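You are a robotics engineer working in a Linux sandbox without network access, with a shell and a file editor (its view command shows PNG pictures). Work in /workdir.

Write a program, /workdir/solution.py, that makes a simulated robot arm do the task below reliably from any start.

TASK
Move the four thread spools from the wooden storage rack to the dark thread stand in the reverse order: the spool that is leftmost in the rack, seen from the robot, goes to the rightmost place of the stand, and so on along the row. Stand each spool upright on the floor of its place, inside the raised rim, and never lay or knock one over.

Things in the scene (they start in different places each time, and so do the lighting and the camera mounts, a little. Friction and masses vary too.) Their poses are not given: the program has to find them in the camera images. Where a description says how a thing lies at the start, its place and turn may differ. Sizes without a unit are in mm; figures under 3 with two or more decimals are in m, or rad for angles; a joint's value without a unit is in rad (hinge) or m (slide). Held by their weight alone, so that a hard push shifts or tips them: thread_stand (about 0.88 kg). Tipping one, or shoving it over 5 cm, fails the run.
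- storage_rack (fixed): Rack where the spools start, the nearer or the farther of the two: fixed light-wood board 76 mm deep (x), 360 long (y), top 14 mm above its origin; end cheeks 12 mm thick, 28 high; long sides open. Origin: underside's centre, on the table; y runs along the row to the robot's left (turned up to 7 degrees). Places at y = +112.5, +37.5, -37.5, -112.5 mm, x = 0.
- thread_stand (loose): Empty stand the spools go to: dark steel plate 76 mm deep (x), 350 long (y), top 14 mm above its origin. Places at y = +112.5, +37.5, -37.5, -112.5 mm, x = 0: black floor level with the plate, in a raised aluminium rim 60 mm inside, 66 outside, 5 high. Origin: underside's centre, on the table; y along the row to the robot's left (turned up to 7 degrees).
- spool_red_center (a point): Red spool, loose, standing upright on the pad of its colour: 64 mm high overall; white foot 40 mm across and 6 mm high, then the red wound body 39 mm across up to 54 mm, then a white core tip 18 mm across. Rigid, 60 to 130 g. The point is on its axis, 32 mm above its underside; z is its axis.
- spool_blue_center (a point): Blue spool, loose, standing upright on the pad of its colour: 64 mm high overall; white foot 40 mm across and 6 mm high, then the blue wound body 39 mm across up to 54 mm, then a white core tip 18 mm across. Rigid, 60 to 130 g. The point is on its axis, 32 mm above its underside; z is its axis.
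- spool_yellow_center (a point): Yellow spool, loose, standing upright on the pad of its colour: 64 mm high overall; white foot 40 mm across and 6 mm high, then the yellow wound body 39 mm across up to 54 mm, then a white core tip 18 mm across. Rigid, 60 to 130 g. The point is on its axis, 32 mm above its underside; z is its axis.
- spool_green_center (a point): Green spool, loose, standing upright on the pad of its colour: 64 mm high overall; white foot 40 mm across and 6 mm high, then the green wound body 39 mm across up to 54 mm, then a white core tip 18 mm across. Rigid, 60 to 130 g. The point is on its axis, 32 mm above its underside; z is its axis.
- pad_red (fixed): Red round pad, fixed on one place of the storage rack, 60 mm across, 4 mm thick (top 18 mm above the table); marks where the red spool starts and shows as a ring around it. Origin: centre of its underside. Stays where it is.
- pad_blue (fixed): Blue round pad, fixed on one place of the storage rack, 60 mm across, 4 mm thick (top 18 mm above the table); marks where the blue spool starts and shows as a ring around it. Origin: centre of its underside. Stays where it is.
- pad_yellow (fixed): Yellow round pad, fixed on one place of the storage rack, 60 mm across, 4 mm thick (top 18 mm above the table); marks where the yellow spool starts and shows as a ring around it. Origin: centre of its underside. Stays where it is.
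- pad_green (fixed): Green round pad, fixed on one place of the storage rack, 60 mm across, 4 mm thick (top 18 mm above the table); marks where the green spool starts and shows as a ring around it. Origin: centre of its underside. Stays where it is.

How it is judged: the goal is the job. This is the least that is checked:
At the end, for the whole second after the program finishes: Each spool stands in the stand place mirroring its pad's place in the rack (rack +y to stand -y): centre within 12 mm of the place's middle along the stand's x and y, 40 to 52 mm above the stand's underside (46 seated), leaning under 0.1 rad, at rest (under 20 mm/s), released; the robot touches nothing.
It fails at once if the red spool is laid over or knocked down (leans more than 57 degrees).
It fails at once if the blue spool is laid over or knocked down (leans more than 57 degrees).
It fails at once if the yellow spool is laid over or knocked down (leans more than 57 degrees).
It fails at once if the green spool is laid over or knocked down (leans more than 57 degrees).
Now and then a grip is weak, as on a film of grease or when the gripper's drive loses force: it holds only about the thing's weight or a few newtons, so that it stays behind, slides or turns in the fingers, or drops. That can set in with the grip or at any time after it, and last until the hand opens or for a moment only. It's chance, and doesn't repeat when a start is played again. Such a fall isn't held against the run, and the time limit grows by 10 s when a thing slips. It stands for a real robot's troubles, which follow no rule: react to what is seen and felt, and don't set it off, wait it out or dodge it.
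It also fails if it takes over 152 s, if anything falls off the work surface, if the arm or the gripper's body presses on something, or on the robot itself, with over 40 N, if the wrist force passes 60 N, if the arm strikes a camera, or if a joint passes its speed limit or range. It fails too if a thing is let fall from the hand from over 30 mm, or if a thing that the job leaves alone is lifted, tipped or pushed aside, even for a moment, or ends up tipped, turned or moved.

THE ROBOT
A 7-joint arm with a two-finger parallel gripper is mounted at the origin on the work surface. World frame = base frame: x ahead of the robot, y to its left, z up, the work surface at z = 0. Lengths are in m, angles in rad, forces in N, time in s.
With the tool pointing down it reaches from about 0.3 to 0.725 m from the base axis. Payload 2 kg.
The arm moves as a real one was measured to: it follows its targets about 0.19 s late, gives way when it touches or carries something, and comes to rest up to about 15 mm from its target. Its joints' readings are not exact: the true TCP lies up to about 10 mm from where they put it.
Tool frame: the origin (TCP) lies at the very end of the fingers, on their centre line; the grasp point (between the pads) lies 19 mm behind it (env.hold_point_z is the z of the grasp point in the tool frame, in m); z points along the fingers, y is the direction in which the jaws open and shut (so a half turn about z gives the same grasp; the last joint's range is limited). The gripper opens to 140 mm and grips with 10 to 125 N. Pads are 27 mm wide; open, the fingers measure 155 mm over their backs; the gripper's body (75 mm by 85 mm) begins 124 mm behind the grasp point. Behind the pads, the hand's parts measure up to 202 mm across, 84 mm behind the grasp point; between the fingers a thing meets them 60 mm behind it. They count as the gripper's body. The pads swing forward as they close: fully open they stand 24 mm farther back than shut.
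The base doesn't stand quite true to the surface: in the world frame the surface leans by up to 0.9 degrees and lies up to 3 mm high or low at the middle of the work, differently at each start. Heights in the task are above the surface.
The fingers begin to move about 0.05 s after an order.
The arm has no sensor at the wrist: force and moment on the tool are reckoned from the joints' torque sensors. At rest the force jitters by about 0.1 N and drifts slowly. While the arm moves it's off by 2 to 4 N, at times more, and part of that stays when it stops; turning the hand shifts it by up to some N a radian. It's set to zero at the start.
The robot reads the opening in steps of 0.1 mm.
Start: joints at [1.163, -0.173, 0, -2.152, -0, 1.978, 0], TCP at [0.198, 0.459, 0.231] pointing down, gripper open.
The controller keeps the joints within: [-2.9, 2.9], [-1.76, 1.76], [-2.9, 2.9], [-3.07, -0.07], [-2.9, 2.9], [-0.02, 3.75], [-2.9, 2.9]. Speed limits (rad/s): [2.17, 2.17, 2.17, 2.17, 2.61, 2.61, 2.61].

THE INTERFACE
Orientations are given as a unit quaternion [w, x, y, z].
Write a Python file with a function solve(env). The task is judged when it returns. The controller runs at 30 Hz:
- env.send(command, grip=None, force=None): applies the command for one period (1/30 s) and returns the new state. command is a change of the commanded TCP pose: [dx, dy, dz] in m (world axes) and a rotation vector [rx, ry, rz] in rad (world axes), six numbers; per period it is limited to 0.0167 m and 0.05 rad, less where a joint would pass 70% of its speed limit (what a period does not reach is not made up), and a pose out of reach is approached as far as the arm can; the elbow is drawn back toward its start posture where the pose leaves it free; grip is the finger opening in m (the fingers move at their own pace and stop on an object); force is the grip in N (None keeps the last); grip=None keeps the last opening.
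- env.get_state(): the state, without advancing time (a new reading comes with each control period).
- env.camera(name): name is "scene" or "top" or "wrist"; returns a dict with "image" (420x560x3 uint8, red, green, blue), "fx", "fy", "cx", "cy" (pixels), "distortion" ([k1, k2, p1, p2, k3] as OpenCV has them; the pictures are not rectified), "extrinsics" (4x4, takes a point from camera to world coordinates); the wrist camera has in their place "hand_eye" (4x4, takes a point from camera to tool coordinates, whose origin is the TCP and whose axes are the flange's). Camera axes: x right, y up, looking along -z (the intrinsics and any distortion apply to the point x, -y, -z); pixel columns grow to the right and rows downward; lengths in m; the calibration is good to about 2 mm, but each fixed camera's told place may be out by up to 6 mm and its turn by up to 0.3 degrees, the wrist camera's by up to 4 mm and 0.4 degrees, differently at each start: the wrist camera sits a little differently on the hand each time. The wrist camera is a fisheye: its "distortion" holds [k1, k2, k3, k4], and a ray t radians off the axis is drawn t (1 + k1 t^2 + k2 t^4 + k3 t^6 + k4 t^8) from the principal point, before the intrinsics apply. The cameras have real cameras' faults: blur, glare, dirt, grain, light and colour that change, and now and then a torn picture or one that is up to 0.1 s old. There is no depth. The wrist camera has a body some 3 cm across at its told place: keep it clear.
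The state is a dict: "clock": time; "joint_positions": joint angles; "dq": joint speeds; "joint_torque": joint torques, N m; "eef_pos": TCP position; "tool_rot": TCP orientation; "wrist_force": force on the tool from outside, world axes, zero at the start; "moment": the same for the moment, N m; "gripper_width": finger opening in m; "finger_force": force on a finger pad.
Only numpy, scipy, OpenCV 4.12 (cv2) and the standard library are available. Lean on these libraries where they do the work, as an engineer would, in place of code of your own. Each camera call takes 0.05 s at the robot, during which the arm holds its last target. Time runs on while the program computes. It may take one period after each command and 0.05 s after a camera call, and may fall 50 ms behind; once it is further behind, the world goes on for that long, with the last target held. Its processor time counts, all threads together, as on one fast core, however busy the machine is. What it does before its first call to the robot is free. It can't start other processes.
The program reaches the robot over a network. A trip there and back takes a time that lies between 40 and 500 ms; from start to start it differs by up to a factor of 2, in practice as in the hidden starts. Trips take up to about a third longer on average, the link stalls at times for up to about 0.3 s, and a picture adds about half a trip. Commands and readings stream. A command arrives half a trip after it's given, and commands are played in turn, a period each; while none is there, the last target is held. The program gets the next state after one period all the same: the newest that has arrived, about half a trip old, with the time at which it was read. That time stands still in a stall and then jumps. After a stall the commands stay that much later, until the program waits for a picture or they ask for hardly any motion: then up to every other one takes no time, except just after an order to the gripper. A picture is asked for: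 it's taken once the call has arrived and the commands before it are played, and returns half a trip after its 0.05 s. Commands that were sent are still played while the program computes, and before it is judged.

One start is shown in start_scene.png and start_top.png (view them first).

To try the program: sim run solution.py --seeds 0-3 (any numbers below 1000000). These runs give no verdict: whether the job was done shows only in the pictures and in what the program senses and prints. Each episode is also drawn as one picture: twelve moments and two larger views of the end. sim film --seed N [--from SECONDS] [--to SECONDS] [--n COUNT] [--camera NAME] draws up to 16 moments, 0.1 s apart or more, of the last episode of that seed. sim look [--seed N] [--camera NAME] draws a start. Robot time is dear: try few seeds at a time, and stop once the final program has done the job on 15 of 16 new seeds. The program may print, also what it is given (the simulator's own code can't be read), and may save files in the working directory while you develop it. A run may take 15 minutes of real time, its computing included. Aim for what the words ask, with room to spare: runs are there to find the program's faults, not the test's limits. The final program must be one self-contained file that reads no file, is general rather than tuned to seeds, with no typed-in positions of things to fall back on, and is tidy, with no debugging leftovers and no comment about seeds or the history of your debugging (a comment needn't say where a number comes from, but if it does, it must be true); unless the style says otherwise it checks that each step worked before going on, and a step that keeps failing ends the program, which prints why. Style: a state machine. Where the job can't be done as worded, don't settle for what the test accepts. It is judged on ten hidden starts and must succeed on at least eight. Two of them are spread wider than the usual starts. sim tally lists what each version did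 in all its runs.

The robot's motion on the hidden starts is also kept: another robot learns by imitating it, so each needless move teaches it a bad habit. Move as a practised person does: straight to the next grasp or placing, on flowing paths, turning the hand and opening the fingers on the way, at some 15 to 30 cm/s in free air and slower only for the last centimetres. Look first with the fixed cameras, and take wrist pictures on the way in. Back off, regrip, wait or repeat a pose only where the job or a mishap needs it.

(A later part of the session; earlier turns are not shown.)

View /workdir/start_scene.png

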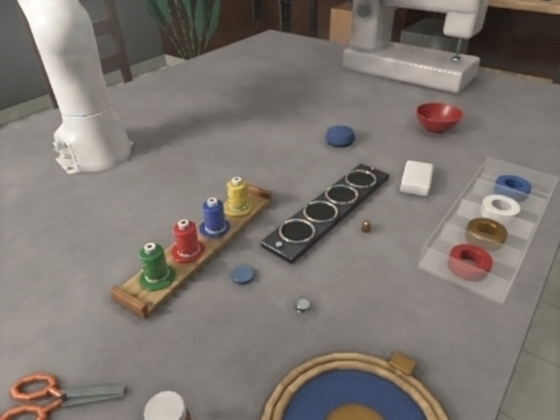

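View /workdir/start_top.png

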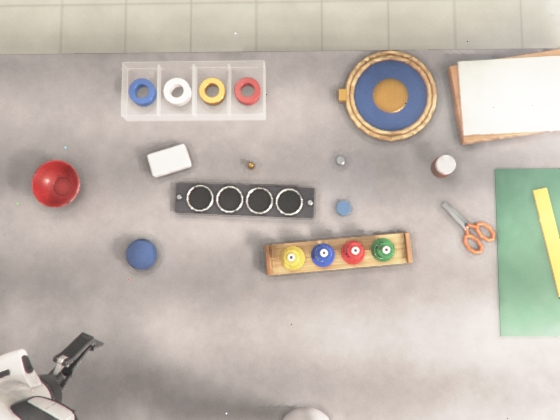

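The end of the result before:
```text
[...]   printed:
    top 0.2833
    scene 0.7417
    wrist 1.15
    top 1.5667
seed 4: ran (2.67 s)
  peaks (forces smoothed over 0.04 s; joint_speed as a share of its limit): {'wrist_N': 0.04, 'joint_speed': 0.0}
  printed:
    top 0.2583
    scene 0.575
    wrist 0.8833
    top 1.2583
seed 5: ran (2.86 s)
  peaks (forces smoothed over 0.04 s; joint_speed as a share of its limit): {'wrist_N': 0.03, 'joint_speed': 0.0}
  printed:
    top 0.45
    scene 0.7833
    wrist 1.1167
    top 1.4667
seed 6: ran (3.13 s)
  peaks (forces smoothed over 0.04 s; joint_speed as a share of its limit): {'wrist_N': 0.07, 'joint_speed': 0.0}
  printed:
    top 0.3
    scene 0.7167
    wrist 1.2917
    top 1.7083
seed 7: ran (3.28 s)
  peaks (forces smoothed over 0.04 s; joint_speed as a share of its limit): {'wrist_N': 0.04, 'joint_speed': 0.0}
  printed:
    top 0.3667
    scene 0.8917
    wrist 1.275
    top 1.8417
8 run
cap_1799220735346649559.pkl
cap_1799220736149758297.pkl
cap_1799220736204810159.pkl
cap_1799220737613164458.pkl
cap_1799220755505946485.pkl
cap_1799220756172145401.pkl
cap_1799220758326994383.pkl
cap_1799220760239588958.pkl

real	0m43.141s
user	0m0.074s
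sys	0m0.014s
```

```bash
cd /workdir; cat > dev/m.py <<'E'
import pickle,glob,cv2,numpy as np
D=[pickle.load(open(f,'rb')) for f in sorted(glob.glob('dev/data/cap_*'))]
ims=[d['top'][0]['image'][100:340,80:500,::-1] for d in D]
cv2.imwrite('pics/m.png',cv2.resize(np.vstack([np.hstack(ims[i:i+2]) for i in range(0,8,2)]),None,fx=1.7,fy=1.7,interpolation=cv2.INTER_CUBIC))
np.set_printoptions(precision=4,suppress=True)
for d in D: print(d['top'][0]['extrinsics'][:3,3],d['scene'][0]['extrinsics'][:3,3],d['wrist'][0]['hand_eye'][:3,3],d['wrist'][0]['hand_eye'][:3,2],d['wrist'][0]['fx'],d['s0']['eef_pos'])
E
python3 dev/m.py; ls pics
```

View /workdir/pics/m.png

```text
[0.4044 0.0357 1.3576] [ 0.9431 -0.455   0.5315] [-0.0852  0.0111 -0.2239] [-0.2522  0.0009 -0.9677] 366.8875 [0.1983 0.459  0.2311]
[0.4019 0.028  1.3529] [ 0.9363 -0.4686  0.5397] [-0.0852  0.0111 -0.2239] [-0.2522  0.0009 -0.9677] 366.8875 [0.1983 0.459  0.2311]
[0.4135 0.0344 1.353 ] [ 0.9353 -0.4802  0.5097] [-0.0852  0.0111 -0.2239] [-0.2522  0.0009 -0.9677] 366.8875 [0.1983 0.459  0.231 ]
[0.4154 0.012  1.3324] [ 0.9259 -0.4616  0.5497] [-0.0852  0.0111 -0.2239] [-0.2522  0.0009 -0.9677] 366.8875 [0.1983 0.459  0.2311]
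[0.4112 0.0246 1.3568] [ 0.9457 -0.4398  0.539 ] [-0.0852  0.0111 -0.2239] [-0.2522  0.0009 -0.9677] 366.8875 [0.1983 0.459  0.231 ]
[0.4088 0.0273 1.3405] [ 0.9324 -0.4768  0.5311] [-0.0852  0.0111 -0.2239] [-0.2522  0.0009 -0.9677] 366.8875 [0.1983 0.459  0.2311]
[0.4497 0.0151 1.347 ] [ 0.9335 -0.4659  0.5411] [-0.0852  0.0111 -0.2239] [-0.2522  0.0009 -0.9677] 366.8875 [0.1983 0.459  0.2311]
[0.3864 0.0082 1.3345] [ 0.9145 -0.4787  0.5112] [-0.0852  0.0111 -0.2239] [-0.2522  0.0009 -0.9677] 366.8875 [0.1983 0.459  0.2311]
look_1.png
look_2.png
look_3.png
look_4.png
m.png
```

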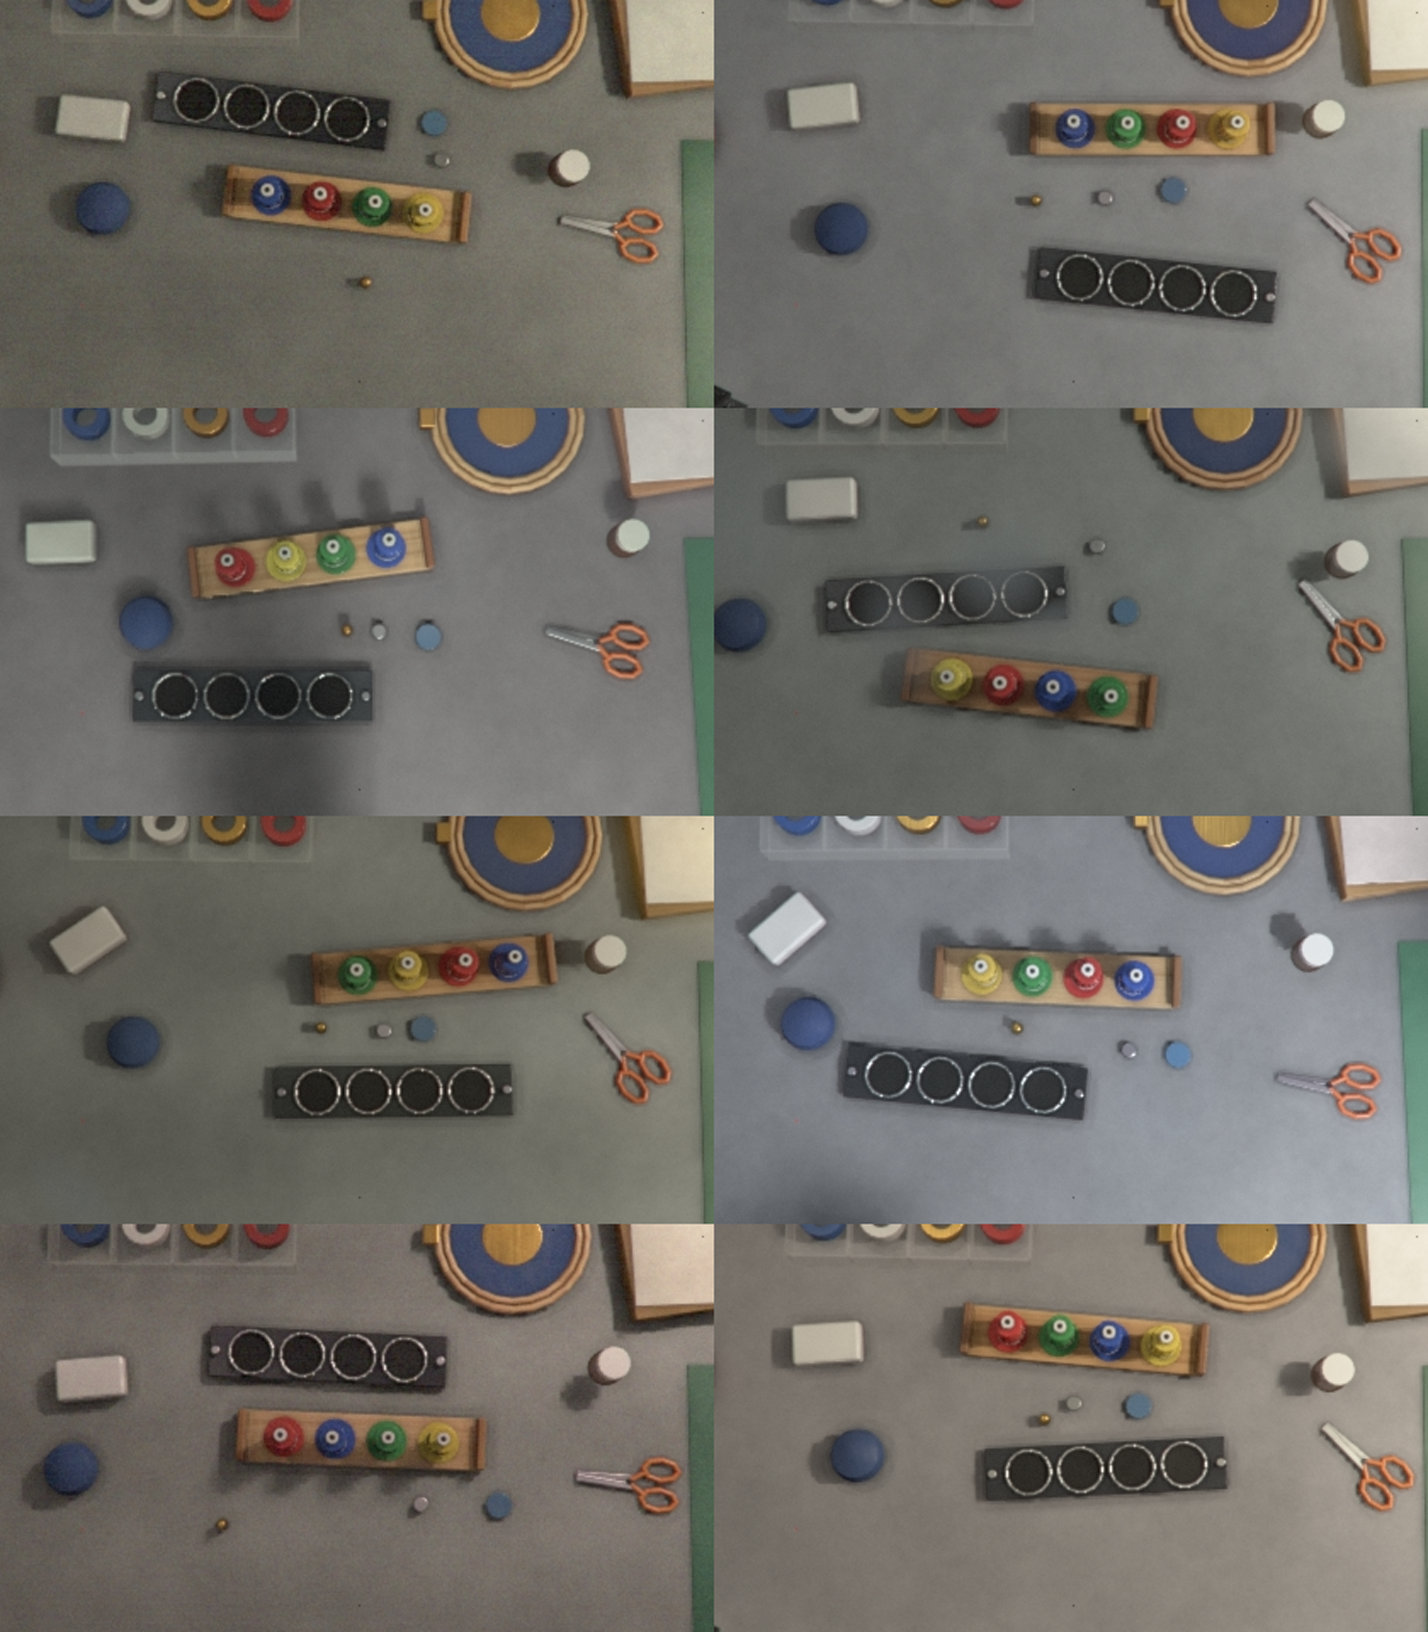

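```bash
cd /workdir; cat > dev/p0.py <<'E'
import numpy as np, cv2
from scipy.spatial.transform import Rotation as Rot
PLACES=np.array([.1125,.0375,-.0375,-.1125])
class View:
    def __init__(s,shot,state=None):
        s.image=shot['image']; s.f=np.array([shot['fx'],shot['fy']]); s.c=np.array([shot['cx'],shot['cy']])
        s.k=np.asarray(shot['distortion'],float); s.fish='hand_eye' in shot
        if s.fish:
            T=np.eye(4); T[:3,:3]=Rot.from_quat(state['tool_rot'],scalar_first=True).as_matrix(); T[:3,3]=state['eef_pos']; T=T@shot['hand_eye']
        else: T=np.asarray(shot['extrinsics'])
        s.R=T[:3,:3]*[1,-1,-1]; s.o=T[:3,3]
    def project(s,P):
        q=(P-s.o)@s.R; xy=q[...,:2]/q[...,2:]; r=np.linalg.norm(xy,axis=-1,keepdims=True)+1e-9
        if s.fish: t=np.arctan(r); g=t*(1+s.k[0]*t*t)/r
        else: g=1+s.k[0]*r*r
        return xy*g*s.f+s.c
    def ortho(s,x0,x1,y0,y1,z,res):
        X,Y=np.meshgrid(np.arange(x0,x1,res),np.arange(y0,y1,res),indexing='ij')
        uv=s.project(np.stack([X,Y,np.full_like(X,z)],-1)).astype(np.float32)
        return cv2.remap(s.image,uv,None,cv2.INTER_LINEAR)
def stand(v):
    res=.002;x0,y0=.2,-.5
    g=cv2.cvtColor(v.ortho(x0,.85,y0,.5,.019,res),cv2.COLOR_RGB2GRAY).astype(np.float32)
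    g=np.log(g+20)
    r=np.hypot(*np.mgrid[-20:21,-20:21])*res
    ring=(abs(r-.0315)<.0015)*1.; inn=((r<.027)&(r>.02))*1.; out=(abs(r-.0365)<.001)*1.
    f=lambda k: cv2.filter2D(g,-1,(k/k.sum()).astype(np.float32))
    sc=np.minimum(f(ring)-f(inn),f(ring)-f(out))
    return row(sc,res,x0,y0)
def row(sc,res,x0,y0):
    best=(-9,)
    for a in np.radians(np.arange(-14,14.1,1)):
        t=sum(cv2.warpAffine(sc,np.float32([[1,0,-p*np.cos(a)/res],[0,1,p*np.sin(a)/res]]),sc.shape[::-1]) for p in PLACES)/4
        _,m,_,(j,i)=cv2.minMaxLoc(t)
        if m>best[0]: best=(m,x0+i*res,y0+j*res,a)
    return best
HUE={'red':0,'yellow':50,'green':135,'blue':225}
def cmask(im,c):
    hsv=cv2.cvtColor(im.astype(np.float32)/255,cv2.COLOR_RGB2HSV)
    return ((abs((hsv[...,0]-HUE[c]+180)%360-180)<{'red':16,'yellow':12,'green':35,'blue':20}[c])&(hsv[...,1]>.35)).astype(np.float32)
def rack(v):
    res=.002;x0,y0=.2,-.5
    im=v.ortho(x0,.85,y0,.5,.03,res)
    r=np.hypot(*np.mgrid[-22:23,-22:23])*res
    k=(r<.028)/(r<.028).sum()-((r>.034)&(r<.044))/((r>.034)&(r<.044)).sum()
    S={c:cv2.filter2D(cmask(im,c),-1,k) for c in HUE}
    return row(np.max(list(S.values()),0),res,x0,y0)
def places(p): return np.array([[p[1]-q*np.sin(p[3]),p[2]+q*np.cos(p[3])] for q in PLACES])
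E
cat > dev/t0.py <<'E'
import sys;sys.path.insert(0,'dev')
from p0 import *
import pickle,glob,time
np.set_printoptions(precision=3,suppress=True)
for f in sorted(glob.glob('dev/data/cap_*')):
    d=pickle.load(open(f,'rb')); v=View(d['top'][0]); t=time.time()
    s=stand(v); r=rack(v); print(np.array(s),np.array(r),time.time()-t)
    for p in places(r):
        im=v.ortho(p[0]-.03,p[0]+.03,p[1]-.03,p[1]+.03,.03,.002); hsv=cv2.cvtColor(im.astype(np.float32)/255,cv2.COLOR_RGB2HSV)
        rr=np.hypot(*np.mgrid[-15:15,-15:15]); m=(rr<12); print('   ',np.median(hsv[:30,:30][m],0),end='')
    print()
E
python3 dev/t0.py
```

```text
[ 0.494  0.696  0.138 -0.105] [ 0.756  0.556  0.024 -0.105] 0.47712254524230957
    [225.      0.429   0.373]    [5.806 0.646 0.435]    [111.064   0.406   0.341]    [44.776  0.599  0.616]
[ 0.57   0.418 -0.092 -0.087] [ 0.675  0.648 -0.082  0.017] 0.526308536529541
    [227.647   0.387   0.412]    [112.5     0.383   0.459]    [5.915 0.608 0.525]    [40.     0.598  0.537]
[ 0.368  0.43   0.178 -0.017] [0.727 0.63  0.088 0.105] 0.5483596324920654
    [3.103 0.574 0.467]    [55.663  0.494  0.576]    [122.927   0.35    0.471]    [224.151   0.455   0.565]
[0.324 0.576 0.19  0.052] [ 0.812  0.446  0.07  -0.105] 0.5373058319091797
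    [50.87   0.519  0.494]    [3.571 0.62  0.455]    [223.784   0.543   0.38 ]    [122.308   0.404   0.361]
[ 0.523  0.456 -0.024  0.017] [ 0.665  0.636 -0.08   0.105] 0.5739202499389648
    [107.273   0.392   0.353]    [43.373  0.591  0.518]    [6.957 0.654 0.431]    [230.4     0.313   0.357]
[ 0.522  0.456  0.164 -0.105] [ 0.763  0.604  0.03  -0.052] 0.7279064655303955
    [47.727  0.484  0.706]    [135.849   0.4     0.553]    [358.462   0.523   0.631]    [226.154   0.517   0.639]
[ 0.577  0.664  0.052 -0.035] [ 0.776  0.54   0.002 -0.035] 0.5944874286651611
    [3.871 0.632 0.494]    [230.204   0.453   0.388]    [114.146   0.387   0.357]    [42.273  0.617  0.514]
[ 0.597  0.496 -0.018  0.07 ] [ 0.778  0.684  0.018 -0.07 ] 0.6361086368560791
    [4.932 0.643 0.541]    [112.364   0.411   0.384]    [227.547   0.449   0.447]    [45.149  0.596  0.612]
```

```bash
cd /workdir; cat dev/p0.py > dev/probe.py; cat >> dev/probe.py <<'E'
import pickle,time
def solve(env):
    log=[];shots=[]
    s=env.get_state(); cmd=np.array(s['eef_pos']); R=Rot.from_quat(s['tool_rot'],scalar_first=True)
    def snap(n,tag):
        a=env.get_state(); c=env.camera(n); b=env.get_state(); shots.append((n,tag,c,a,b,len(log))); return c
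    v=View(snap('top','start')); st=stand(v); rk=rack(v)
    def down(yaw): return Rot.from_euler('z',yaw+np.pi/2)*Rot.from_euler('x',np.pi)
    def move(p,R1,T,grip=None):
        nonlocal cmd,R
        p0=cmd.copy(); R0=R; rv=(R1*R0.inv()).as_rotvec(); n=int(T*30)
        for i in range(1,n+1):
            u=i/n; w=u**3*(10-15*u+6*u*u); q=p0+(np.array(p)-p0)*w; Rq=Rot.from_rotvec(rv*w)*R0
            s=env.send(np.r_[q-cmd,(Rq*R.inv()).as_rotvec()],grip=grip); cmd=q;R=Rq; log.append((cmd.copy(),R.as_quat(scalar_first=True),s))
    P=places(rk);Q=places(st)
    move([*P[0],.12],down(rk[3]),2.4,.08); snap('wrist','r0a'); move(cmd,R,1.0); snap('wrist','r0')
    move([*Q[3],.125],down(st[3]),1.8); move(cmd,R,1.0); snap('wrist','s3')
    move([*Q[3],.07],down(st[3]),.8,.039); move(cmd,R,1.0); snap('wrist','s3low')
    move([*Q[3],.125],down(st[3]),.8,.08); move(cmd,R,.5)
    move([*P[3],.12],down(rk[3]),1.5); move(cmd,R,1.0); snap('wrist','r3')
    move([*Q[0],.125],down(st[3]),1.8); move(cmd,R,1.0); snap('wrist','s0'); snap('top','s0'); snap('scene','s0')
    pickle.dump((log,shots,st,rk),open('/workdir/dev/data/probe_%.3f.pkl'%st[2],'wb'))
E
sim run dev/probe.py --seeds 1-2; cat > dev/t1.py <<'E'
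import sys;sys.path.insert(0,'dev')
from p0 import *
import pickle,glob
np.set_printoptions(precision=1,suppress=True,linewidth=200)
rows=[]
for f in sorted(glob.glob('dev/data/probe_*')):
    log,shots,st,rk=pickle.load(open(f,'rb'))
    for i,(c,q,s) in enumerate(log):
        if i%6==0: print(i,round(s['clock'],3),c*1e3,(s['eef_pos']-c)*1e3,np.degrees((Rot.from_quat(s['tool_rot'],scalar_first=True)*Rot.from_quat(q,scalar_first=True).inv()).as_rotvec()),s['wrist_force'],round(s['gripper_width']*1e3,1))
    for n,t,c,a,b,k in shots: print(n,t,k,a['clock'],b['clock'],a['eef_pos']*1e3,b['eef_pos']*1e3, log[k][2]['clock'] if k<len(log) else '')
    im=[c['image'][...,::-1] for n,t,c,a,b,k in shots[2:]]
    rows+= [np.hstack(im[:3]),np.hstack(im[3:6])]
cv2.imwrite('pics/m.png',np.vstack(rows))
E
python3 dev/t1.py
```

View /workdir/pics/m.png

```text
seed 1: ran (20.31 s, 0.15 s of it while the program computed)
  peaks (forces smoothed over 0.04 s; joint_speed as a share of its limit): {'wrist_N': 1.55, 'joint_speed': 0.43}
seed 2: ran (20.2 s, 0.17 s of it while the program computed)
  peaks (forces smoothed over 0.04 s; joint_speed as a share of its limit): {'wrist_N': 1.42, 'joint_speed': 0.47}
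seed 1 drawn, picture: /workdir/pics/film_10_1.png
seed 2 drawn, picture: /workdir/pics/film_10_2.png
2 run
0 0.492 [198.3 459.  231.1] [-0.  0.  0.] [-0.  0. -0.] [ 0.  -0.1 -0. ] 140.0
6 0.692 [201.2 456.4 230.2] [-2.9  2.5  0.9] [-0.   0.  -0.1] [ 0.1  0.  -0.1] 140.0
12 0.9 [214.6 444.8 226.2] [-16.3  14.2   4.9] [-0.   0.  -0.8] [-0.1  0.1 -0.3] 105.2
18 1.05 [242.1 420.6 217.9] [-43.4  38.   13. ] [-0.   0.  -2.1] [-0.2  0.   0.4] 80.1
24 1.3 [283.6 384.4 205.4] [-75.6  65.9  21.2] [-0.4  0.4 -4.2] [-0.8  0.7  1.1] 79.9
30 1.467 [335.5 339.  189.8] [-110.1   96.8   30.4] [-0.9  0.8 -6. ] [ 0.1  0.2 -0.1] 79.9
36 1.692 [392.6 289.  172.6] [-123.7  111.9   35.1] [-1.   0.9 -7.1] [-1.6 -0.3 -0. ] 79.9
42 1.9 [448.7 240.  155.8] [-126.7  114.2   37.4] [-0.8  0.9 -7.5] [-0.   0.5 -0.4] 79.9
48 2.1 [497.7 197.2 141.1] [-122.6  104.7   38.7] [-0.1  0.9 -7.4] [-0.5 -0.9 -0.5] 79.9
54 2.3 [534.7 164.8 129.9] [-107.9   83.3   32.7] [ 0.2  0.5 -6.3] [-0.9 -0.3  0.6] 79.9
60 2.5 [557.4 144.9 123.1] [-83.3  54.2  23.8] [-0.3  0.1 -4.7] [ 0.3 -1.  -1.9] 79.9
66 2.675 [566.6 136.9 120.3] [-57.9  31.3  16. ] [-0.4  0.1 -3.3] [ 0.2 -1.2  0.1] 79.9
72 3.35 [567.8 135.9 120. ] [-6.3 -6.1 -1.7] [-0.9  0.2 -0.8] [ 1.  -1.2 -0.1] 79.9
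78 3.55 [567.8 135.9 120. ] [-5.8 -4.9 -1.2] [-0.9  0.1 -0.7] [ 1.1 -1.4  0. ] 79.9
84 3.733 [567.8 135.9 120. ] [-5.8 -4.6 -1.2] [-0.8  0.2 -0.6] [ 1.1 -1.5  0.1] 79.9
90 3.958 [567.8 135.9 120. ] [-5.9 -3.7 -1.6] [-0.7  0.2 -0.6] [ 1.  -1.4  0.5] 79.9
96 4.15 [567.8 135.9 120. ] [-5.8 -3.  -1.9] [-0.5  0.3 -0.6] [ 1.3 -1.6  0.7] 79.9
102 4.733 [567.8 135.9 120. ] [-5.9 -0.8 -2.5] [ 0.   0.4 -0.6] [ 2.  -1.1  1.5] 79.9
108 4.983 [569.8 133.9 120.1] [-7.9  1.2 -2.6] [ 0.1  0.5 -0.6] [ 2.1 -1.2  1.4] 79.9
114 5.183 [578.7 125.6 120.5] [-16.8   9.8  -2.9] [ 0.1  0.5 -0.6] [ 2.1 -1.2  1.4] 79.9
120 5.35 [595.5 109.8 121.2] [-33.2  25.7  -3.5] [ 0.2  0.4 -0.6] [ 1.6 -0.9  1.6] 79.9
126 5.592 [617.9  88.6 122.2] [-48.7  40.5  -2.4] [ 0.3  0.1 -1. ] [0.1 0.3 1.1] 79.9
132 5.775 [641.9  66.  123.2] [-58.5  49.6  -2.2] [ 0.2 -0.5 -1. ] [ 0.4 -0.7  1.7] 79.9
138 5.975 [662.9  46.2 124.1] [-60.2  48.6  -2.3] [-0.1 -0.8 -1. ] [-0.7  0.4  0.9] 79.9
144 6.183 [677.2  32.8 124.7] [-50.9  35.9  -1.4] [-0.7 -0.9 -0.9] [ 0.3  0.6 -0.1] 79.9
150 6.35 [683.4  26.9 125. ] [-38.6  22.2  -0.9] [-1.  -0.8 -0.9] [ 1.3 -1.6 -0.5] 79.9
156 6.567 [684.2  26.1 125. ] [-19.6   4.5  -1.2] [-1.1 -0.7 -0.9] [-0.4 -1.1 -0.6] 79.9
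162 6.783 [684.2  26.1 125. ] [-7.5 -4.4 -2. ] [-1.1 -0.6 -0.9] [ 0.6 -0.9 -0.8] 79.9
168 6.983 [684.2  26.1 125. ] [-3.1 -4.6 -2.6] [-0.9 -0.6 -0.8] [ 0.3 -0.4 -0.2] 79.9
174 7.192 [684.2  26.1 125. ] [-2.2 -2.3 -2.4] [-0.6 -0.5 -0.7] [-0.1 -0.4  0. ] 79.9
180 7.383 [684.2  26.1 125. ] [-2.  -1.1 -2.3] [-0.3 -0.5 -0.7] [-0.3 -0.3 -0.1] 79.9
186 8.017 [684.2  26.1 125. ] [-1.9  1.8 -2.6] [ 0.4 -0.5 -0.7] [-0.4 -0.7 -0.2] 79.9
192 8.217 [684.2  26.1 116.6] [-1.8  1.8  5.8] [ 0.4 -0.5 -0.7] [-0.4 -0.5 -0.2] 79.9
198 8.383 [684.2  26.1  93.2] [-1.8  2.  29.2] [ 0.4 -0.5 -0.7] [-0.4 -0.6 -0.3] 59.8
204 8.625 [684.2  26.1  73.5] [-2.9  2.7 45.4] [ 0.5 -0.2 -0.7] [-0.4 -0.9  0.4] 39.1
210 8.833 [684.2  26.1  70. ] [-4.6  2.5 33.7] [ 0.5  0.5 -0.7] [ 0.7 -1.3  0.8] 39.1
216 9.025 [684.2  26.1  70. ] [-4.1  2.  10.2] [ 0.4  0.8 -0.6] [ 0.6 -1.  -0.8] 39.1
222 9.175 [684.2  26.1  70. ] [-4.   1.7 -1.3] [ 0.4  1.  -0.6] [ 0.3 -0.9 -1. ] 39.1
228 9.425 [684.2  26.1  70. ] [-3.2  1.8 -2.8] [ 0.4  0.9 -0.5] [ 0.1 -1.1 -0.3] 39.1
234 9.608 [684.2  26.1  70. ] [-3.   1.8 -2.9] [ 0.4  0.9 -0.4] [-0.  -1.  -0.2] 39.1
240 10.333 [684.2  26.1  70. ] [-3.   1.7 -3.1] [ 0.5  0.9 -0.2] [-0.  -1.1 -0.3] 39.1
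246 10.567 [684.2  26.1  78.4] [ -3.    1.7 -11.5] [ 0.5  0.9 -0.2] [-0.  -1.2 -0.4] 39.1
252 10.742 [684.2  26.1 101.8] [ -3.    1.8 -34.9] [ 0.5  0.9 -0.2] [-0.  -1.1 -0.4] 65.6
258 10.975 [684.2  26.1 121.5] [ -1.9   1.7 -52.2] [ 0.5  0.7 -0.1] [ 0.1 -1.6 -1.3] 79.9
264 11.167 [684.2  26.1 125. ] [  3.    2.  -39.5] [ 0.5 -0.1 -0. ] [ 0.6 -0.6 -1. ] 79.9
270 11.367 [684.2  26.1 125. ] [  4.2   2.4 -14.5] [ 0.6 -0.5  0.1] [-0.2 -0.9  0.8] 79.9
276 11.575 [684.2  26.1 125. ] [ 3.5  2.5 -4.1] [ 0.6 -0.6  0.1] [-0.4 -1.3  0.3] 79.9
282 11.775 [683.4  25.4 125. ] [ 3.7  3.  -4.2] [ 0.6 -0.5  0.2] [ 0.1 -1.2 -0. ] 79.9
288 11.958 [673.5  17.4 124.6] [13.4 11.  -3.9] [ 0.6 -0.5  0.2] [ 0.1 -1.3  0. ] 79.9
294 12.175 [650.1  -1.7 123.8] [36.9 29.8 -3.1] [ 0.6 -0.5  0.2] [ 0.2 -1.  -0.1] 79.9
300 12.375 [617.2 -28.5 122.6] [67.2 51.4 -3.3] [ 0.5 -0.2 -0.1] [ 1.3 -0.3  0.5] 79.9
306 12.508 [583.4 -56.  121.4] [90.6 69.7 -4.1] [ 0.5  0.5 -0.7] [ 1.6 -0.5 -0.5] 79.9
312 12.767 [557.9 -76.7 120.5] [84.  59.9 -4.1] [ 0.5  1.  -1.2] [ 0.6 -0.3 -0.1] 79.9
318 12.967 [545.9 -86.6 120.1] [62.1 39.4 -3.5] [ 0.5  1.2 -1.3] [ 0.3 -0.6 -0.1] 79.9
324 13.133 [544.2 -87.9 120. ] [36.1 19.7 -3.5] [ 0.6  1.3 -1.3] [-0.2 -1.4 -0.3] 79.9
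330 13.342 [544.2 -87.9 120. ] [12.   5.3 -3.5] [ 0.7  1.2 -1.3] [-0.3 -1.1 -0. ] 79.9
336 13.575 [544.2 -87.9 120. ] [ 2.5  2.9 -3.2] [ 0.8  1.1 -1.2] [-0.6 -0.7  0.1] 79.9
342 13.708 [544.2 -87.9 120. ] [ 1.7  3.  -3.4] [ 0.8  1.  -1.2] [-0.1 -0.9 -0.1] 79.9
348 13.925 [544.2 -87.9 120. ] [ 1.6  3.  -3.8] [ 0.7  1.  -1.2] [ 0.4 -0.8 -0.3] 79.9
354 14.642 [544.3 -87.9 120. ] [ 1.6  3.1 -3.8] [ 0.8  1.  -1.1] [ 0.3 -0.7 -0.2] 79.9
360 14.833 [547.1 -81.9 120.1] [-1.3 -2.9 -3.9] [ 0.8  1.  -1.1] [ 0.3 -0.8 -0.2] 79.9
366 15.017 [559.6 -56.1 120.5] [-13.7 -28.6  -4.3] [ 0.8  1.  -1.1] [ 0.3 -0.8 -0.3] 79.9
372 15.233 [583.2  -7.5 121.2] [-36.7 -74.3  -5. ] [ 0.8  1.  -0.8] [ 0.1 -1.6  0. ] 79.9
378 15.442 [614.7  57.6 122.2] [ -64.2 -121.3   -5.1] [0.9 0.8 0.1] [ 0.1 -1.5  0.4] 79.9
384 15.633 [648.4 127.2 123.2] [ -80.9 -149.9   -1.5] [ 1.  -0.   0.4] [-0.9 -1.3  0. ] 79.9
390 15.817 [677.8 188.  124.1] [ -83.7 -153.     0.5] [ 1.  -0.8  0.6] [-1.4  0.6 -0.5] 79.9
396 16.042 [697.8 229.3 124.7] [ -69.8 -115.6    1.7] [ 1.1 -0.8  0.9] [-0.5 -0.3  1.3] 79.9
402 16.233 [706.6 247.6 125. ] [-51.1 -73.1   2.3] [ 1.1 -0.6  0.9] [ 1.8 -1.2 -0.1] 79.9
408 16.417 [707.8 249.9 125. ] [-31.  -31.5   1.3] [ 1.1 -0.3  0.9] [ 1.2  0.4 -1.1] 79.9
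414 16.625 [707.8 249.9 125. ] [-15.1  -3.3  -1.5] [ 1.2 -0.   0.9] [ 0.   0.9 -0.5] 79.9
420 16.792 [707.8 249.9 125. ] [-7.8  2.5 -3.3] [1.2 0.1 0.8] [ 0.2 -0.7 -0.8] 79.9
426 17.025 [707.8 249.9 125. ] [-3.1  0.2 -3.1] [ 1.  -0.   0.5] [ 0. -1. -1.] 79.9
432 17.192 [707.8 249.9 125. ] [-2.3 -0.3 -2.2] [ 0.9 -0.1  0.5] [-0.3 -0.9 -1. ] 79.9
top start 0 0.0 0.3 [198.3 459.  231.1] [198.3 459.  231.1] 0.4917
wrist r0a 72 2.8417 3.3167 [533.9 146.7 128.1] [561.3 129.4 118.3] 3.35
wrist r0 102 4.325 4.7333 [561.9 133.6 117.9] [561.9 135.1 117.5] 4.7333
wrist s3 186 7.5167 7.9917 [682.3  25.7 122.6] [682.4  27.8 122.4] 8.0167
wrist s3low 240 9.7917 10.325 [681.2  27.9  67. ] [681.2  27.8  66.9] 10.3333
wrist r3 354 14.1333 14.6 [545.8 -84.7 116.2] [545.9 -84.8 116.2] 14.6417
wrist s0 438 17.3583 17.9 [705.7 249.5 123. ] [706.5 247.6 122.8] 
top s0 438 17.9 18.3417 [706.5 247.6 122.8] [706.6 247.4 122.8] 
scene s0 438 18.3417 18.7917 [706.6 247.4 122.8] [706.6 247.4 122.8] 
0 0.467 [198.3 459.  231. ] [-0.  0.  0.] [-0.  0. -0.] [-0.   0.1  0.1] 140.0
6 0.642 [201.6 456.9 230.2] [-3.3  2.   0.9] [-0.   0.  -0.2] [-0.  0.  0.] 140.0
12 0.892 [216.8 447.6 226.2] [-18.5  11.4   4.9] [-0.   0.  -1.3] [ 0.   0.1 -0.3] 113.5
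18 1.092 [248.1 428.2 217.9] [-49.   30.2  13. ] [-0.   0.  -3.6] [-0.5  0.2  0.4] 79.9
24 1.275 [295.2 399.2 205.4] [-88.7  53.7  23.2] [-0.2  0.3 -6.7] [-0.7  1.2  0.8] 79.9
30 1.467 [354.3 362.7 189.8] [-125.5   75.    33. ] [-0.5  0.7 -9.4] [-0.9  1.1  0.7] 79.9
36 1.692 [419.2 322.7 172.6] [-141.9   85.    38.8] [ -0.4   0.8 -11. ] [0.3 1.4 0.3] 79.9
42 1.875 [482.9 283.4 155.8] [-156.4   92.7   43.3] [ -0.2   0.8 -12.2] [-0.4  1.6  0.5] 79.9
48 2.05 [538.6 249.  141.1] [-160.4   90.7   42.1] [  0.1   0.7 -12.4] [ 0.8  1.6 -0.2] 79.9
54 2.283 [580.7 223.1 129.9] [-129.6   63.2   33.6] [-0.4  0.  -9.9] [ 0.6  1.8 -0.3] 79.9
60 2.467 [606.5 207.1 123.1] [-103.6   44.9   27.3] [-0.4 -0.  -7.9] [ 0.6  1.4 -0.7] 79.9
66 2.692 [617.  200.7 120.3] [-60.2  18.7  15.3] [-0.6 -0.1 -4.8] [ 1.3  1.7 -0.3] 79.9
72 3.367 [618.2 199.9 120. ] [-1.2 -5.  -3. ] [-0.6 -0.7 -0.9] [0.4 2.4 0.2] 79.9
78 3.567 [618.2 199.9 120. ] [-1.1 -3.8 -2.1] [-0.6 -0.7 -0.8] [0.7 2.5 0.1] 79.9
84 3.75 [618.2 199.9 120. ] [-1.2 -3.5 -2.1] [-0.5 -0.7 -0.8] [ 0.9  2.6 -0.2] 79.9
90 3.958 [618.2 199.9 120. ] [-1.5 -2.2 -2.5] [-0.3 -0.6 -0.8] [0.7 2.8 0. ] 79.9
96 4.167 [618.2 199.9 120. ] [-1.6 -1.  -2.8] [ 0.  -0.5 -0.8] [ 0.6  2.9 -0.3] 79.9
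102 4.833 [618.2 199.9 120. ] [-1.9  1.8 -3.6] [ 0.7 -0.2 -0.6] [ 0.2  2.6 -0.5] 79.9
108 5.025 [614.9 197.5 120.1] [ 1.6  4.1 -3.6] [ 0.7 -0.2 -0.4] [ 0.3  2.5 -0.5] 79.9
114 5.233 [600.4 187.3 120.5] [16.  14.6 -4. ] [ 0.7 -0.3  0.1] [ 0.3  2.7 -0.3] 79.9
120 5.442 [573.  167.9 121.2] [43.5 33.3 -5.1] [ 0.6 -0.2  1.3] [0.2 2.7 0. ] 79.9
126 5.642 [536.3 142.  122.2] [76.8 53.  -7.8] [0.4 0.1 2.4] [ 0.7  3.1 -0.1] 79.9
132 5.842 [497.1 114.3 123.2] [ 96.8  64.2 -10.1] [0.1 1.1 3.3] [1.4 2.1 0.1] 79.9
138 6.033 [462.9  90.1 124.1] [102.7  65.7  -9.1] [0.  1.4 3.6] [1.1 1.8 0.4] 79.9
144 6.225 [439.6  73.7 124.7] [89.3 55.5 -7.2] [0.  1.7 3.1] [ 0.3  2.4 -0.3] 79.9
150 6.433 [429.3  66.4 125. ] [58.  35.1 -5.2] [0.1 1.9 2.1] [ 0.2  2.1 -0.5] 79.9
156 6.642 [428.   65.5 125. ] [27.4 17.  -3.5] [0.3 1.9 1.2] [2.3 2.1 0. ] 79.9
162 6.825 [428.   65.5 125. ] [ 9.   6.6 -2.8] [0.5 1.8 0.7] [1.5 2.2 0.1] 79.9
168 7.008 [428.   65.5 125. ] [ 0.7  2.6 -2.1] [0.7 1.5 0.3] [2.5 2.  0.3] 79.9
174 7.242 [428.   65.5 125. ] [-1.   2.4 -2.1] [0.6 1.4 0.4] [ 2.6  1.9 -0.1] 79.9
180 7.383 [428.   65.5 125. ] [-1.   2.2 -2.2] [0.5 1.3 0.4] [2.5 1.8 0.2] 79.9
186 8.142 [428.   65.5 125. ] [-0.7  0.5 -2. ] [0.2 1.3 0.3] [2.4 1.8 0.7] 79.9
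192 8.35 [428.   65.5 116.6] [-0.7  0.4  6.4] [0.2 1.3 0.3] [2.4 1.8 0.7] 79.9
198 8.558 [428.   65.5  93.2] [-0.7  0.4 29.7] [0.1 1.2 0.3] [2.4 1.8 0.7] 49.4
204 8.758 [428.   65.5  73.5] [-0.7  0.2 46.9] [0.1 1.  0.3] [2.2 1.9 1.3] 39.1
210 8.933 [428.   65.5  70. ] [-1.9 -0.3 40.7] [0.1 0.7 0.3] [1.2 1.6 1.5] 39.1
216 9.158 [428.   65.5  70. ] [-3.3 -1.3 16.1] [-0.1  0.6  0.3] [1.5 0.4 0.9] 39.1
222 9.367 [428.   65.5  70. ] [-4.1 -2.3  0.8] [-0.3  0.9  0.3] [1.2 1.9 0.2] 39.1
228 9.542 [428.   65.5  70. ] [-3.5 -2.5 -0.7] [-0.4  0.9  0.3] [1.1 1.9 0.5] 39.1
234 9.767 [428.   65.5  70. ] [-3.2 -2.7 -0.6] [-0.4  0.8  0.3] [1.  1.9 0.9] 39.1
240 10.442 [428.   65.5  70. ] [-3.1 -3.2 -0.6] [-0.5  0.8  0.3] [1.1 1.8 0.8] 39.1
246 10.633 [428.   65.5  78.4] [-3.1 -3.2 -8.9] [-0.6  0.8  0.3] [1.1 1.9 0.7] 39.1
252 10.8 [428.   65.5 101.8] [ -3.1  -3.2 -32.3] [-0.6  0.8  0.3] [1.  1.8 0.9] 57.2
258 11.0 [428.   65.5 121.5] [ -2.9  -3.2 -51.7] [-0.6  0.8  0.3] [1.1 1.8 0.4] 79.9
264 11.242 [428.   65.5 125. ] [  1.2  -2.6 -43. ] [-0.5  0.2  0.3] [ 0.9  0.9 -1.1] 79.9
270 11.442 [428.   65.5 125. ] [  3.7  -2.1 -18.9] [-0.4 -0.1  0.3] [1.6 0.7 0.2] 79.9
276 11.625 [428.   65.5 125. ] [ 3.9 -2.  -5.6] [-0.3 -0.5  0.3] [1.9 0.9 0.1] 79.9
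282 11.833 [429.3  65.  125. ] [ 1.8 -1.7 -4.2] [-0.3 -0.5  0.2] [ 1.7  0.7 -0.8] 79.9
288 12.017 [444.4  58.7 124.6] [-13.4   4.4  -3.9] [-0.4 -0.4 -0.3] [ 1.9  0.6 -0.7] 79.9
294 12.217 [480.2  43.7 123.8] [-49.2  19.2  -3. ] [-0.4 -0.5 -1.5] [ 1.9  0.7 -0.7] 79.9
300 12.442 [530.4  22.7 122.6] [-96.3  37.8  -0.5] [-0.4 -0.6 -3.4] [0.2 0.6 0.3] 79.9
306 12.633 [582.    1.1 121.4] [-128.    51.     4.7] [-0.4 -1.2 -4.5] [-0.6  2.8  1.5] 79.9
312 12.85 [620.9 -15.1 120.5] [-121.8   45.9    8.4] [-0.5 -1.7 -4.3] [0.7 2.3 0.3] 79.9
318 13.017 [639.3 -22.9 120.1] [-98.2  33.9   8.3] [-0.6 -1.7 -3.7] [1.  0.2 0.9] 79.9
324 13.208 [641.8 -23.9 120. ] [-55.   14.9   5. ] [-0.8 -1.4 -2.4] [0.6 1.3 1.2] 79.9
330 13.433 [641.8 -23.9 120. ] [-18.2  -0.7  -0.6] [-1.  -0.9 -1.2] [2.3 1.6 0.9] 79.9
336 13.65 [641.8 -23.9 120. ] [-4.4 -5.6 -3.7] [-1.2 -0.6 -0.8] [2.1 1.9 0.2] 79.9
342 13.85 [641.8 -23.9 120. ] [-2.2 -4.3 -3.2] [-1.1 -0.5 -0.7] [ 1.8  2.5 -0.2] 79.9
348 14.008 [641.8 -23.9 120. ] [-1.9 -3.5 -2.5] [-1.  -0.5 -0.7] [ 1.7  2.5 -0.4] 79.9
354 14.733 [641.7 -23.9 120. ] [-1.9 -2.4 -2.7] [-0.7 -0.5 -0.7] [ 1.5  2.6 -0.4] 79.9
360 14.9 [638.  -18.3 120.1] [ 1.9 -7.9 -2.7] [-0.7 -0.5 -0.6] [ 1.5  2.6 -0.5] 79.9
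366 15.117 [622.    5.7 120.5] [ 17.9 -31.8  -3.1] [-0.7 -0.5 -0. ] [ 1.4  2.3 -0.2] 79.9
372 15.333 [591.8  51.  121.2] [ 48.1 -73.3  -4. ] [-0.5 -0.5  1.3] [ 1.5  1.5 -0.8] 79.9
378 15.533 [551.4 111.5 122.2] [  82.8 -116.2   -7.7] [-0.1  0.   2.9] [ 2.6  0.4 -0.9] 79.9
384 15.667 [508.1 176.3 123.2] [ 111.2 -155.   -10.3] [0.3 0.8 3.9] [ 1.7  0.  -0.7] 79.9
390 15.933 [470.4 232.9 124.1] [ 105.9 -136.4   -7.8] [0.8 1.4 4. ] [0.7 1.4 0.1] 79.9
396 16.117 [444.7 271.4 124.7] [  93.5 -118.6   -6.5] [0.8 1.6 3.6] [ 2.   0.1 -0.2] 79.9
402 16.325 [433.4 288.3 125. ] [ 57.  -69.1  -4.9] [0.5 1.7 2.8] [ 1.2  2.9 -0.4] 79.9
408 16.492 [432.  290.5 125. ] [ 27.  -31.5  -3.6] [0.3 1.5 2.1] [ 0.4  2.4 -0.3] 79.9
414 16.725 [432.  290.5 125. ] [ 3.2 -2.7 -2.7] [0.1 1.4 1.2] [-0.5  2.3  0.9] 79.9
420 16.917 [432.  290.5 125. ] [-1.2  2.5 -2.9] [0.  1.4 0.8] [0.4 1.5 0.3] 79.9
426 17.1 [432.  290.5 125. ] [-0.6  1.5 -3.1] [0.  1.4 0.6] [0.4 1.4 0.4] 79.9
432 17.325 [432.  290.5 125. ] [-0.1  0.8 -3.1] [0.  1.4 0.5] [0.2 1.8 0.6] 79.9
top start 0 0.0 0.3083 [198.3 459.  231. ] [198.3 459.  231. ] 0.4667
wrist r0a 72 2.8083 3.3333 [579.2 206.6 128.9] [616.9 194.5 116.9] 3.3667
wrist r0 102 4.3333 4.8 [616.5 200.  116.9] [616.3 201.7 116.4] 4.8333
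wrist s3 186 7.6083 8.1083 [427.2  67.1 122.9] [427.3  66.  123. ] 8.1417
wrist s3low 240 9.925 10.4083 [424.9  62.7  69.4] [424.9  62.3  69.4] 10.4417
wrist r3 354 14.2 14.7 [639.9 -27.1 117.5] [639.9 -26.3 117.4] 14.7333
wrist s0 438 17.475 17.9667 [431.8 291.4 121.9] [431.8 291.4 121.9] 
top s0 438 17.9667 18.4083 [431.8 291.4 121.9] [431.8 291.4 121.9] 
scene s0 438 18.4083 18.8667 [431.8 291.4 121.9] [431.8 291.4 121.9]
```

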